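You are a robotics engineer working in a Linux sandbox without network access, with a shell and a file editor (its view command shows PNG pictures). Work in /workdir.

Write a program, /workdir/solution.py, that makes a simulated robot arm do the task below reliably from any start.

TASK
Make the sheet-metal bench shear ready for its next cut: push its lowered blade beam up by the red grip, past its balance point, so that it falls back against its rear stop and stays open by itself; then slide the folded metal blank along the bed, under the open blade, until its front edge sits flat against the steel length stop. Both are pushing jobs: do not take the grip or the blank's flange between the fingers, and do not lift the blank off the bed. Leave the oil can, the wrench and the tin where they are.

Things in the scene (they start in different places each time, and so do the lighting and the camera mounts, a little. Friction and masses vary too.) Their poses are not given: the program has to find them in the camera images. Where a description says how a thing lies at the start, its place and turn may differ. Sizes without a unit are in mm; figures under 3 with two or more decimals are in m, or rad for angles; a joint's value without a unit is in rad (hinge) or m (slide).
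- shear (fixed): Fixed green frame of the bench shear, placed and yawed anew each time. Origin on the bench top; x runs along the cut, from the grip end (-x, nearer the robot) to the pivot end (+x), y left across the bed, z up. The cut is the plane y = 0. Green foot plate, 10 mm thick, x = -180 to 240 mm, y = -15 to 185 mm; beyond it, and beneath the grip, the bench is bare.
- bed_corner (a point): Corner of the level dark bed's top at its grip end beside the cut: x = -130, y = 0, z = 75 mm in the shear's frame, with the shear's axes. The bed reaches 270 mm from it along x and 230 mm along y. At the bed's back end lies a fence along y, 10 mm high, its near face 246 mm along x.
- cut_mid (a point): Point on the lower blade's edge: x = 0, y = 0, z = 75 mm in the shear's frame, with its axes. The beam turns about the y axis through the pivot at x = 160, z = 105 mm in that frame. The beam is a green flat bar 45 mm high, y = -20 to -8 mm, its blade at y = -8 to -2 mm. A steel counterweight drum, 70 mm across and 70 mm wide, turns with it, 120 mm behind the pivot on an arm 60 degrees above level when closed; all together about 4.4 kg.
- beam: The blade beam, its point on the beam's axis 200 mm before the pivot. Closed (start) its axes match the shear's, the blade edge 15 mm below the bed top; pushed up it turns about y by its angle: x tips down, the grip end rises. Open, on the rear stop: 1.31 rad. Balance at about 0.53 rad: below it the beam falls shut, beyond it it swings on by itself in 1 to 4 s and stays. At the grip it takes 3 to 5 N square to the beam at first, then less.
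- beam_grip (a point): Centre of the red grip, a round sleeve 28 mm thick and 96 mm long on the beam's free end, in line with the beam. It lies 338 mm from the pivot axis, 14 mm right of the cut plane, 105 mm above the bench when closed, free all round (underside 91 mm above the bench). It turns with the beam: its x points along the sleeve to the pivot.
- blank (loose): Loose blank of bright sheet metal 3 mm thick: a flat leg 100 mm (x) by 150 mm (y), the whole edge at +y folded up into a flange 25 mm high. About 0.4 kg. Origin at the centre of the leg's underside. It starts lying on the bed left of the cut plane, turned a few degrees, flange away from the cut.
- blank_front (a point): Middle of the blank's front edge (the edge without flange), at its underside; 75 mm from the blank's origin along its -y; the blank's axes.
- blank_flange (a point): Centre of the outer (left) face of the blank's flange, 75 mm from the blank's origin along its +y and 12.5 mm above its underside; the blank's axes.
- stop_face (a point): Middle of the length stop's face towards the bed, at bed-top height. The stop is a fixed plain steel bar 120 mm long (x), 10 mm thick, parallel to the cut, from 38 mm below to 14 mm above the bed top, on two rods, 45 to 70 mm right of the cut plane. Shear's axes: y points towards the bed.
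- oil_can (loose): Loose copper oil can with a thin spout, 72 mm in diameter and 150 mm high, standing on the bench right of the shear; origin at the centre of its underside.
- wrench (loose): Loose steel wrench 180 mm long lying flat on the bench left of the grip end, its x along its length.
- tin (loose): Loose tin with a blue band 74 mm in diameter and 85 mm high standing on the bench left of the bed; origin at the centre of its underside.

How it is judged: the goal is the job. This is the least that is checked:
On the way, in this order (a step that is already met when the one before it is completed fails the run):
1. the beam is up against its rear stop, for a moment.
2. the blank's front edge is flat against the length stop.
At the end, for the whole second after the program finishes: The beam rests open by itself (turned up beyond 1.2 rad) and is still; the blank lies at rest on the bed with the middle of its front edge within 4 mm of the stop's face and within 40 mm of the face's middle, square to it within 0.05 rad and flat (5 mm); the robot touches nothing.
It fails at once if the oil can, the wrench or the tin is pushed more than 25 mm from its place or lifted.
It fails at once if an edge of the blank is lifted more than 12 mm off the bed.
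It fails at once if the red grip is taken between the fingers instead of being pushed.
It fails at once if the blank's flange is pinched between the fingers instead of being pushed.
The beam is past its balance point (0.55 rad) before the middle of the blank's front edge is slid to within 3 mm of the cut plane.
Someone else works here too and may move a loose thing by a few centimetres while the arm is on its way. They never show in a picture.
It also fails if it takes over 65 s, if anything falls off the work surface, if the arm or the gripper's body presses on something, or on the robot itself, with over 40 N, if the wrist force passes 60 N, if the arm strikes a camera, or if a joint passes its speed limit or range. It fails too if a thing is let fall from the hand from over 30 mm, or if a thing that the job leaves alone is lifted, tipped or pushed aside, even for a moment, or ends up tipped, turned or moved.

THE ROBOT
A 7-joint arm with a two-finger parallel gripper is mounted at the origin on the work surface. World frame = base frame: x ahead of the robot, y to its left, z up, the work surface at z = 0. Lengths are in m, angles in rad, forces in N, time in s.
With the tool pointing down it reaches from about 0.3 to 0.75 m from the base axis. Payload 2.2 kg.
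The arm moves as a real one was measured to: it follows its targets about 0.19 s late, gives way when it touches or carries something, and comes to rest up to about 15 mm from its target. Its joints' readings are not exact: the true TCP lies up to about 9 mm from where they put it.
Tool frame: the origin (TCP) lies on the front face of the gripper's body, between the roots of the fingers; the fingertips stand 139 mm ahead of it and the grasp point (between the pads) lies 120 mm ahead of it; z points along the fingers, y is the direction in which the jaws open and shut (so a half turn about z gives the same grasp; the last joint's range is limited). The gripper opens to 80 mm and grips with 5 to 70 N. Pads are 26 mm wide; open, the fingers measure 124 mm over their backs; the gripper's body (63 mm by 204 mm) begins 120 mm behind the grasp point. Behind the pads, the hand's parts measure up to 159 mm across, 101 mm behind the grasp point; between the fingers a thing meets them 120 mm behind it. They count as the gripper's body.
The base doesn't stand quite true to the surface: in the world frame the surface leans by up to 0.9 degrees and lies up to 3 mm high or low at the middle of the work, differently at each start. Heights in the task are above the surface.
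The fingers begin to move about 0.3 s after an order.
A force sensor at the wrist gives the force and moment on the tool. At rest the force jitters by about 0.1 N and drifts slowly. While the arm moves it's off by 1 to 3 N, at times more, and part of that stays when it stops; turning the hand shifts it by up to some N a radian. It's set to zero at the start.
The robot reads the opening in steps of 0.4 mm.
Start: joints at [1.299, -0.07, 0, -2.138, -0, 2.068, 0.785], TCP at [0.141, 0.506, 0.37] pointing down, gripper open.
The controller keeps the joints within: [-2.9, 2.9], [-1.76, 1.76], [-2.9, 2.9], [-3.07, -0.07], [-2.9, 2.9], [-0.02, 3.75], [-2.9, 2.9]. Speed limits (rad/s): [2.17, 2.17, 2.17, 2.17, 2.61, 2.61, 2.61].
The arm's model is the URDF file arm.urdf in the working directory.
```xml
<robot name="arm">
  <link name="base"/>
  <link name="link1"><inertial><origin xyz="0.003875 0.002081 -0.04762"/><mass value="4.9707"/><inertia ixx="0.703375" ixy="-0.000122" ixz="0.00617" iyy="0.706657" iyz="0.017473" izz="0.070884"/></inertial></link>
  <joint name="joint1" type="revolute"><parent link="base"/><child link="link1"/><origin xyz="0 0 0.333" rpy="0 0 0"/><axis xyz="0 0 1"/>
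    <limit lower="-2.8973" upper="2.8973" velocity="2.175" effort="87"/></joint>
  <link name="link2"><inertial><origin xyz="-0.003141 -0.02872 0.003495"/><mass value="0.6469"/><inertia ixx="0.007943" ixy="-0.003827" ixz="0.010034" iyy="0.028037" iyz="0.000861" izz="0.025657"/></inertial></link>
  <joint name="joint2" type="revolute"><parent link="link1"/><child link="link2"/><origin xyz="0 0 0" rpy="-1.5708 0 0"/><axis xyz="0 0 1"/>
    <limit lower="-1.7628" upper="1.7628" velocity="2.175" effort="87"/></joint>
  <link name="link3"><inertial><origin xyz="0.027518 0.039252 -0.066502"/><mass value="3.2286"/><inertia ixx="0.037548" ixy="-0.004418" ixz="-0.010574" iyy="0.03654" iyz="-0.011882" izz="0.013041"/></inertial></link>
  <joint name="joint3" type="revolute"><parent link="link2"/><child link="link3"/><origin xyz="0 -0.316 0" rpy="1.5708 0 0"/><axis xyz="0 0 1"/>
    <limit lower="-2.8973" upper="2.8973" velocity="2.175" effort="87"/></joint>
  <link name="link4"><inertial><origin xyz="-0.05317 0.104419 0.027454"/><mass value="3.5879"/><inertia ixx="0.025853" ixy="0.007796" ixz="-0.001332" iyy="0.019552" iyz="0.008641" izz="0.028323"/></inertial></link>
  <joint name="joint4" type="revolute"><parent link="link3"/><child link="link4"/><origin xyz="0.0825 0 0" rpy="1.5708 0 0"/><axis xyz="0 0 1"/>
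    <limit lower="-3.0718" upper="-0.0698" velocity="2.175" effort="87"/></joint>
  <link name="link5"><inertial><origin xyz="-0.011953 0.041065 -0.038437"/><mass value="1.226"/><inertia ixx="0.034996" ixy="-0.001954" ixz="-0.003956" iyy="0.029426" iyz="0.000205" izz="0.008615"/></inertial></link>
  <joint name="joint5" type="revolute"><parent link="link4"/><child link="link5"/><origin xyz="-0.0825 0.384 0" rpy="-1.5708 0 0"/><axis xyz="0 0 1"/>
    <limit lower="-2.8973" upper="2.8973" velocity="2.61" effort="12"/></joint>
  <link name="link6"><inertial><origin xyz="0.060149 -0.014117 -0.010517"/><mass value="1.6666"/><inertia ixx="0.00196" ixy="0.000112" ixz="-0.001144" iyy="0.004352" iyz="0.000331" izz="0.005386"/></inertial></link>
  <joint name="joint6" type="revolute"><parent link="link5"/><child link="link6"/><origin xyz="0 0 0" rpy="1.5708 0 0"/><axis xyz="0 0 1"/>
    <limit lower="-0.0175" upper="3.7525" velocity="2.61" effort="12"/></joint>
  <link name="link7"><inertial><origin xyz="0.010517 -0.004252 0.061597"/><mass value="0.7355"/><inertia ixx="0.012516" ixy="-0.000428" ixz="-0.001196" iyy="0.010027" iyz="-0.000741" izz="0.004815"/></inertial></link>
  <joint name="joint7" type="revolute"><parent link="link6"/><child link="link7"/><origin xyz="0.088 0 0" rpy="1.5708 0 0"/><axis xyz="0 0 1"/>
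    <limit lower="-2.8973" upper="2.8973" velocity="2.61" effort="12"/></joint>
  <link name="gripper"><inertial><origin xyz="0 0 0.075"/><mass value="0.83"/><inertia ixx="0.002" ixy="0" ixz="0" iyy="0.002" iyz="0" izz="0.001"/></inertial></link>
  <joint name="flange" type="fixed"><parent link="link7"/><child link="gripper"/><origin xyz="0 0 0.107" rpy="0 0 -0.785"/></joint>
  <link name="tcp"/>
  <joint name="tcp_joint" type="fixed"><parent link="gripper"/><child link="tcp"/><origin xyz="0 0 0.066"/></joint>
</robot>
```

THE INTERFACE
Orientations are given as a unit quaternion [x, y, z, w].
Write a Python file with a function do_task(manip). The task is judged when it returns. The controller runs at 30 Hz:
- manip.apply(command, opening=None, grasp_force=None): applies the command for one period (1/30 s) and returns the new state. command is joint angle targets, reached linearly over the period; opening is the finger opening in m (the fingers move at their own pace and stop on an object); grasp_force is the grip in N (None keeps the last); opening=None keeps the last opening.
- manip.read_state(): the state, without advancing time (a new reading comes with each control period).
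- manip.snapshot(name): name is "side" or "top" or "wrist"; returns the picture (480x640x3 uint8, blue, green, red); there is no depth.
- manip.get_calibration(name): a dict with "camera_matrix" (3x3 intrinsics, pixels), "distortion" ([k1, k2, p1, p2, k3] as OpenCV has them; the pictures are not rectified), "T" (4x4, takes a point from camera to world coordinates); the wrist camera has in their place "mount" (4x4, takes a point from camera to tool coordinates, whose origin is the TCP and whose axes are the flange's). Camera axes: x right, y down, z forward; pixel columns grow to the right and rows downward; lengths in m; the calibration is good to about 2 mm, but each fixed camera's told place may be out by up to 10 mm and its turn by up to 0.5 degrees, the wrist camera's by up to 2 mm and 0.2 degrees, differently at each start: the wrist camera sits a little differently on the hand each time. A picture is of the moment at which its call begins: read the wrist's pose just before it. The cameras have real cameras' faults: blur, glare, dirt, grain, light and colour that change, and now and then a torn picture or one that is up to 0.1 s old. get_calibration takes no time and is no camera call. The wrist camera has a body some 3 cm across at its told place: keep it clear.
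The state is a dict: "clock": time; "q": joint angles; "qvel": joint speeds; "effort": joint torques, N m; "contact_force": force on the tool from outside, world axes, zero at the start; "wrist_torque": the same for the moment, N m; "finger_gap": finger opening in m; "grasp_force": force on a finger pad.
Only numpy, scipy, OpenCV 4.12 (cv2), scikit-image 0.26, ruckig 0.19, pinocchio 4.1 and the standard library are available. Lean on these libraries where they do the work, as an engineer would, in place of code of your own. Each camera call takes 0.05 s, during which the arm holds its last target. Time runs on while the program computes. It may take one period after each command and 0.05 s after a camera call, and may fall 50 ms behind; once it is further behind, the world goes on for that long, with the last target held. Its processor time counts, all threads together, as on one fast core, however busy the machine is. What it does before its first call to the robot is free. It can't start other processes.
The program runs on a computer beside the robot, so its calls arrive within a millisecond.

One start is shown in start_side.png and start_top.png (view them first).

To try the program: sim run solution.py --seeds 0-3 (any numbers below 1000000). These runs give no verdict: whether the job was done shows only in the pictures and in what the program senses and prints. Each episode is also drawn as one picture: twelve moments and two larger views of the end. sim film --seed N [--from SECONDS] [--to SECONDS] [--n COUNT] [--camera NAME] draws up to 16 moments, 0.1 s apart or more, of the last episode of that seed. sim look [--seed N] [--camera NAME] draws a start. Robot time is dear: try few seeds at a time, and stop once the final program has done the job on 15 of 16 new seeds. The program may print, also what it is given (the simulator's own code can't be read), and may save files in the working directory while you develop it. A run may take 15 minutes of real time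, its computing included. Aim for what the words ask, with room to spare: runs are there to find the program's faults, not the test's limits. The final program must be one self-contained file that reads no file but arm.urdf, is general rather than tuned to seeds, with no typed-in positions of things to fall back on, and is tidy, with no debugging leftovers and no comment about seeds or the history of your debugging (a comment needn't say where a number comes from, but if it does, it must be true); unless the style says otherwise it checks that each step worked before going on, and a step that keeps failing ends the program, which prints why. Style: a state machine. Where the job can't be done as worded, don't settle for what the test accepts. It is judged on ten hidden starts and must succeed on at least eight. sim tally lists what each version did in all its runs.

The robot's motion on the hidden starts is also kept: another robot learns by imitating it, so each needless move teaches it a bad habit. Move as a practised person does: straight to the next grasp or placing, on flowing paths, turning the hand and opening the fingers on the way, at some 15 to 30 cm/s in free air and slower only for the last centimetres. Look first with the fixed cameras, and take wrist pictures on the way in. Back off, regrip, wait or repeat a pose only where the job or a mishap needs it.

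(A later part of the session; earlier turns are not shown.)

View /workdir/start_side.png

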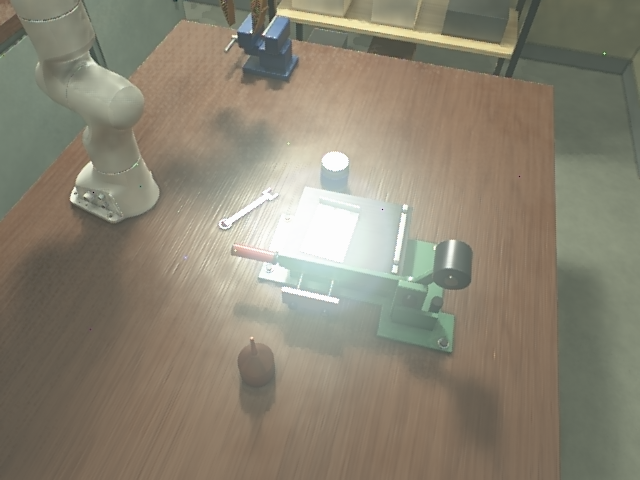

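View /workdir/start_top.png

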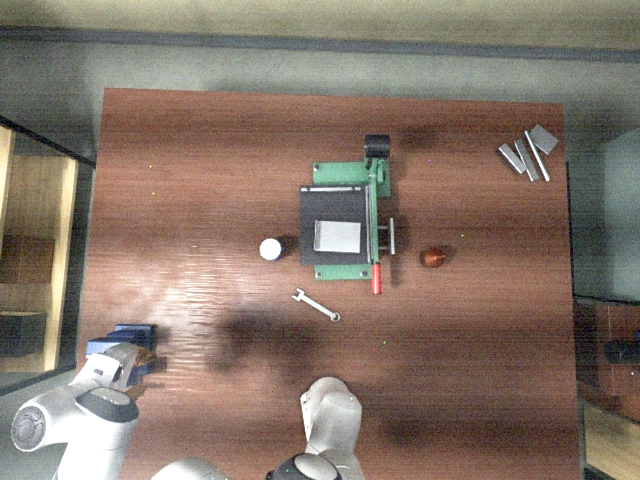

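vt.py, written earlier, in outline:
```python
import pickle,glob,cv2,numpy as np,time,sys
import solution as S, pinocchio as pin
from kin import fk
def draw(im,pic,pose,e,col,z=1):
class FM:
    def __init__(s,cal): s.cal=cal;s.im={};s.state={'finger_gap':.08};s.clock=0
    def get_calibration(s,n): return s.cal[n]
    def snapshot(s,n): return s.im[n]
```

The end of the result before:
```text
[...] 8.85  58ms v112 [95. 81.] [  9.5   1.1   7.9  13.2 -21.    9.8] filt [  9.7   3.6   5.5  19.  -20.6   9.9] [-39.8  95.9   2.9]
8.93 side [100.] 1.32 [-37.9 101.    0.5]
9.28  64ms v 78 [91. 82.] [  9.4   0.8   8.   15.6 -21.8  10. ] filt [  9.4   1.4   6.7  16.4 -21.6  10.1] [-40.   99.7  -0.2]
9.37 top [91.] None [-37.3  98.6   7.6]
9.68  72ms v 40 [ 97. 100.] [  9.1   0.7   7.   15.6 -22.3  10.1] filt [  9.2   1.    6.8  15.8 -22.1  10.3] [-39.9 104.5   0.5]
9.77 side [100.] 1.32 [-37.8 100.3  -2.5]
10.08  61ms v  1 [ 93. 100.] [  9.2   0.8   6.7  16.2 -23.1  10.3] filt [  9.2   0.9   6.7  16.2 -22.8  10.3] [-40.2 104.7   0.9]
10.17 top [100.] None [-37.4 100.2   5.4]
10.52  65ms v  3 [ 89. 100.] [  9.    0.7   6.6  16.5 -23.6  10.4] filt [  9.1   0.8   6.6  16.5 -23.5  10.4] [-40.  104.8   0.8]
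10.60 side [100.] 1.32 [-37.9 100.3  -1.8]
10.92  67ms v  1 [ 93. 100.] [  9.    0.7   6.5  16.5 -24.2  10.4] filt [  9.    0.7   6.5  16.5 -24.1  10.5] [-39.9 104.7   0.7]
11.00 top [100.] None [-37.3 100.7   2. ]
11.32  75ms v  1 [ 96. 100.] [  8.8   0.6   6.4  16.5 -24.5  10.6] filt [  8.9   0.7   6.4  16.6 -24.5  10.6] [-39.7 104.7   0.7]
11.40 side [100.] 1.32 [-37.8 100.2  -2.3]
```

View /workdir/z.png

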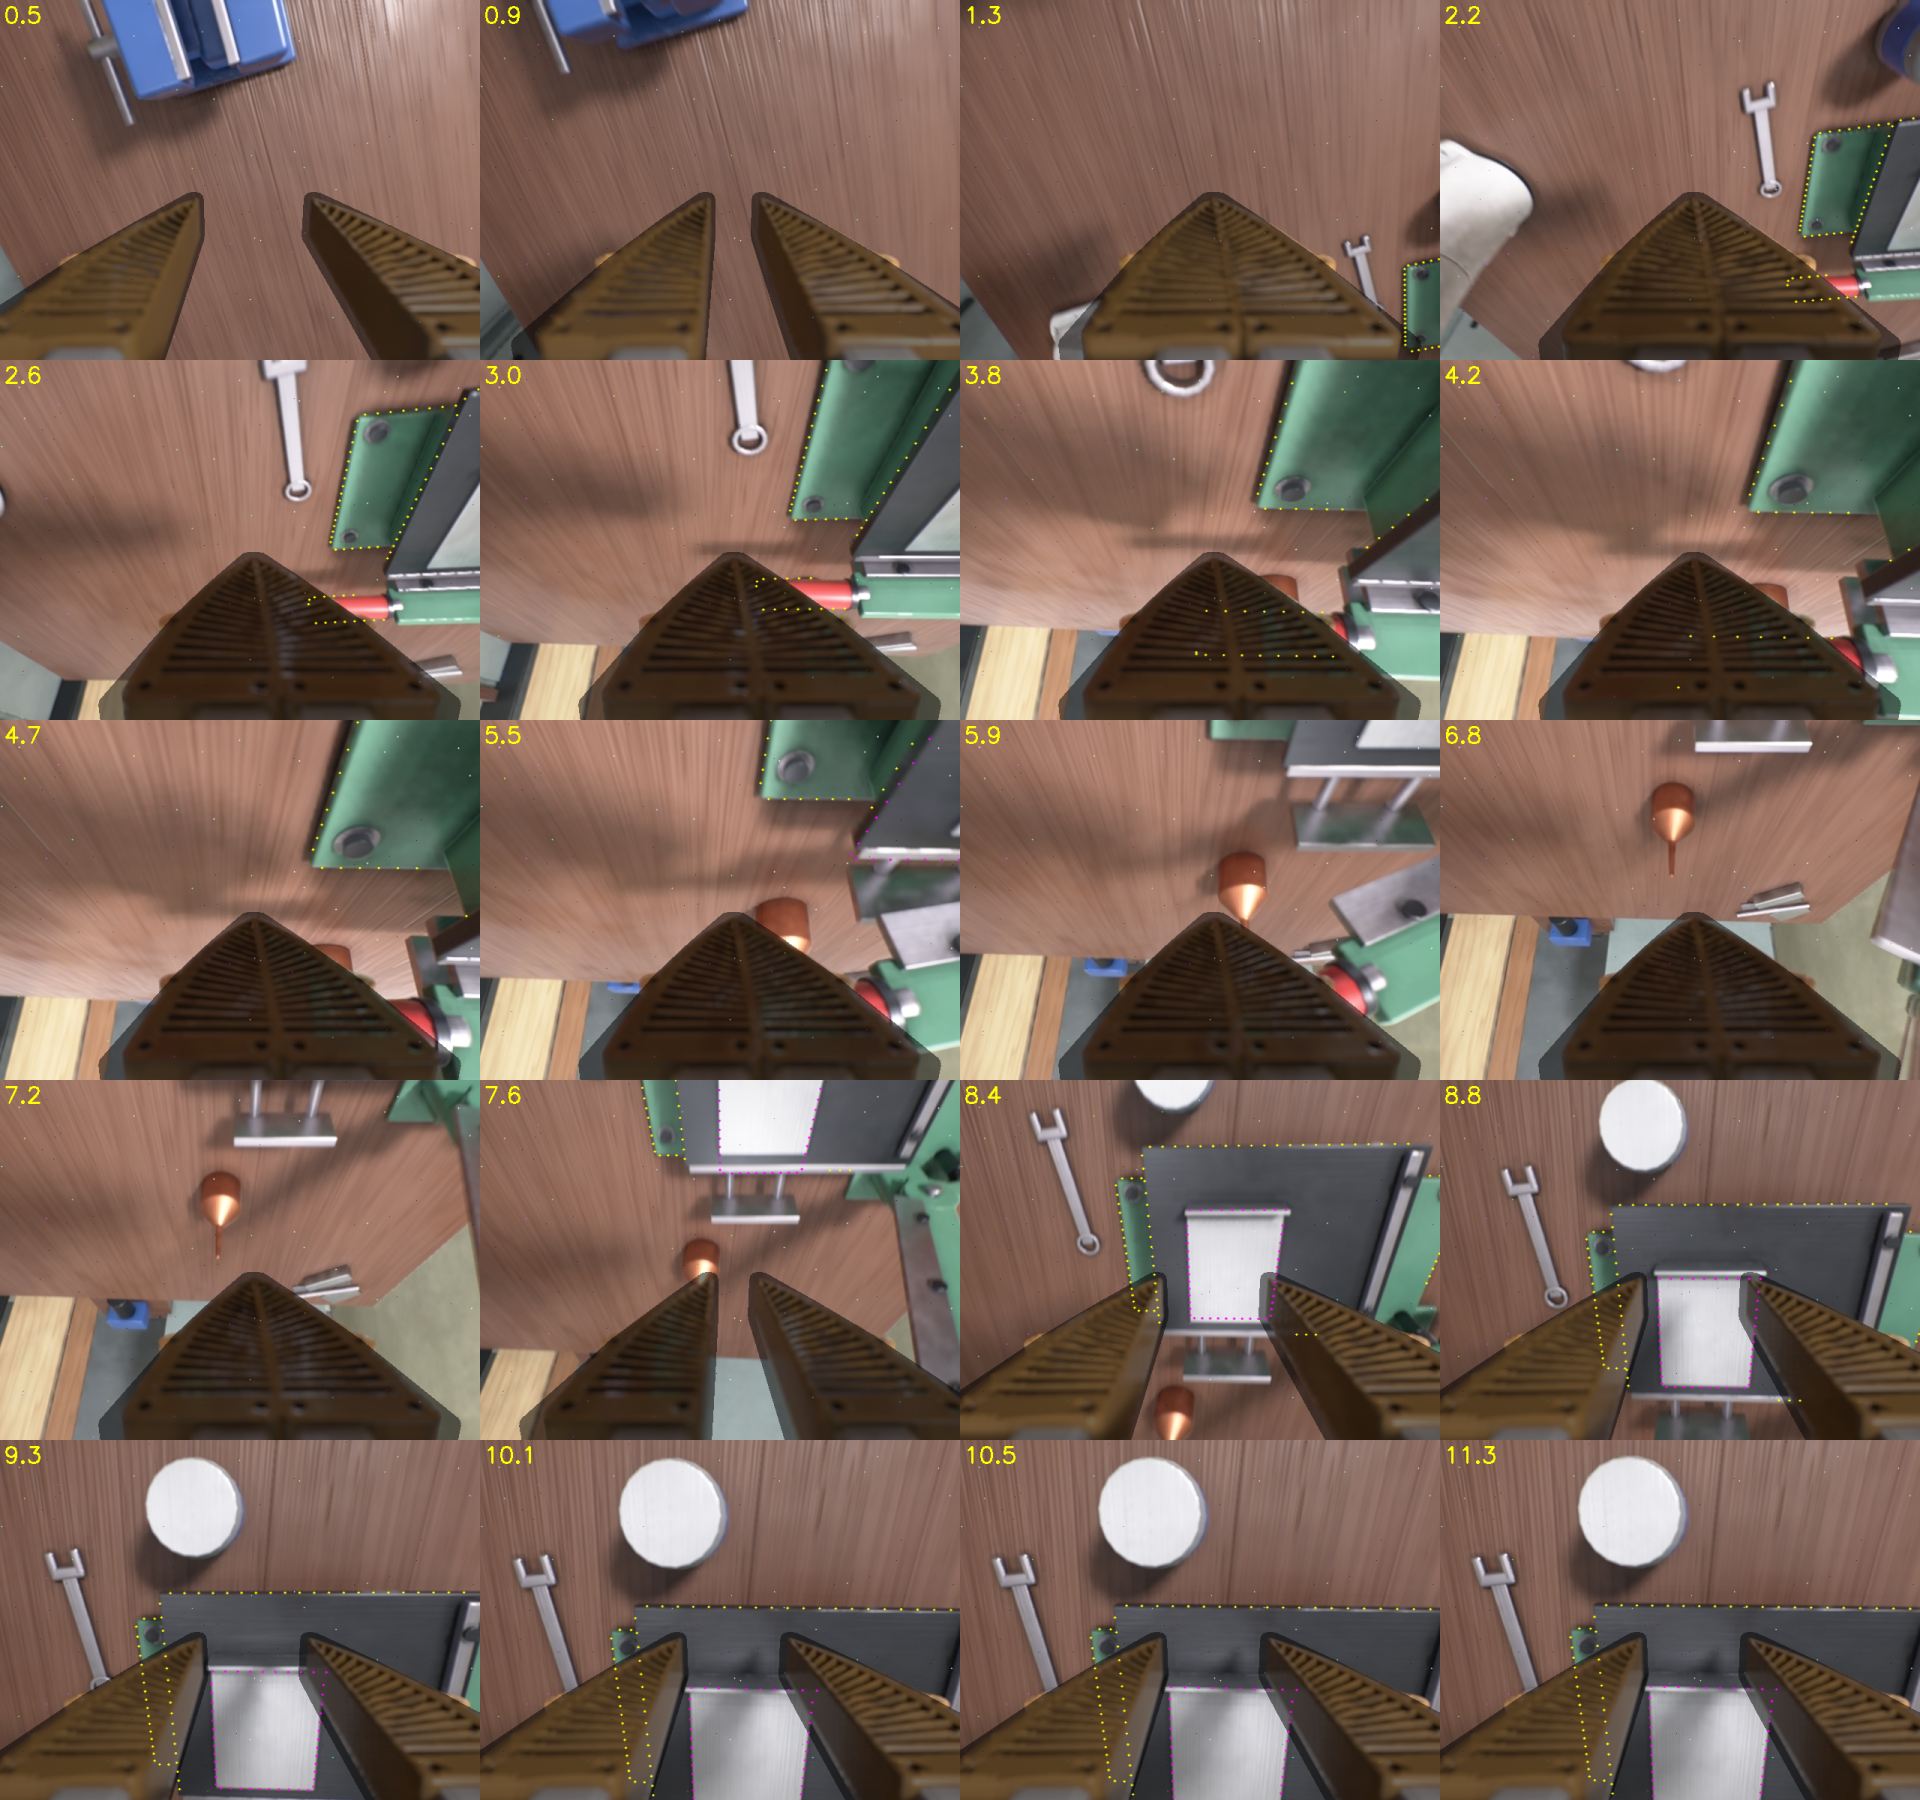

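```bash
cd /workdir; cat > zz.py <<'E'
from vt import *
L=pickle.load(open('logs/15678.pkl','rb'));m=FM(L['cal']);sc=S.Scene(m,m)
m.im={n:im for n,s,im in L['pics'][:2]};sc.survey();out=[]
for T in(2.17,8.45):
  n,s,im=[p for p in L['pics'] if p[0]=='wrist' and abs(p[1]['clock']-T)<.05][0]
  m.im[n]=im;m.state=s;pic=sc.picture(n);cam=pin.SE3(fk(s['q'])@L['cal'][n]['mount'])
  P=S.fit_shear(pic,cam.inverse()*sc.shear,S.spread(.02,.03),T<4).pose
  print(pin.log6(sc.shear.inverse()*cam*P).vector*1000, P.inverse().translation)
  z=3;im=cv2.resize(cv2.remap(im,*sc.maps[n],1),None,fx=z,fy=z,interpolation=cv2.INTER_CUBIC)
  im=(255*(im/255.)**.7).astype(np.uint8)
  def rect(x0,x1,y0,y1,h): return S.line_edges([((x0,y0,h),(x1,y0,h),(0,1,0)),((x0,y1,h),(x1,y1,h),(0,1,0)),((x0,y0,h),(x0,y1,h),(1,0,0)),((x1,y0,h),(x1,y1,h),(1,0,0))],.008)
  draw(im,pic,P,rect(-.13,.14,0,.23,.075),(0,255,255),z);draw(im,pic,P,rect(-.13,.14,0,.23,.063),(0,0,255),z)
  draw(im,pic,P,rect(-.18,.24,-.015,.185,.01),(0,255,255),z);draw(im,pic,P,rect(-.18,.24,-.015,.185,0),(0,0,255),z)
  draw(im,pic,P,rect(-.1,.02,-.072,-.062,.089),(255,0,0),z)
  draw(im,pic,P*S.frame(*sc.blank[:2],.075,sc.blank[2]),S.blank_edges(.01),(255,0,255),z)
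  out.append(im[200:1300,1300:] if T<4 else im[200:1300,560:])
cv2.imwrite('z.png',np.hstack(out))
E
python zz.py
```

View /workdir/z.png

```text
[15.4 -1.4  5.  43.4 21.6 23.1] [-0.3  0.4  0.3]
[16.  -9.6  4.6 11.1 -7.9 15.8] [-0.1  0.3  0.4]
```

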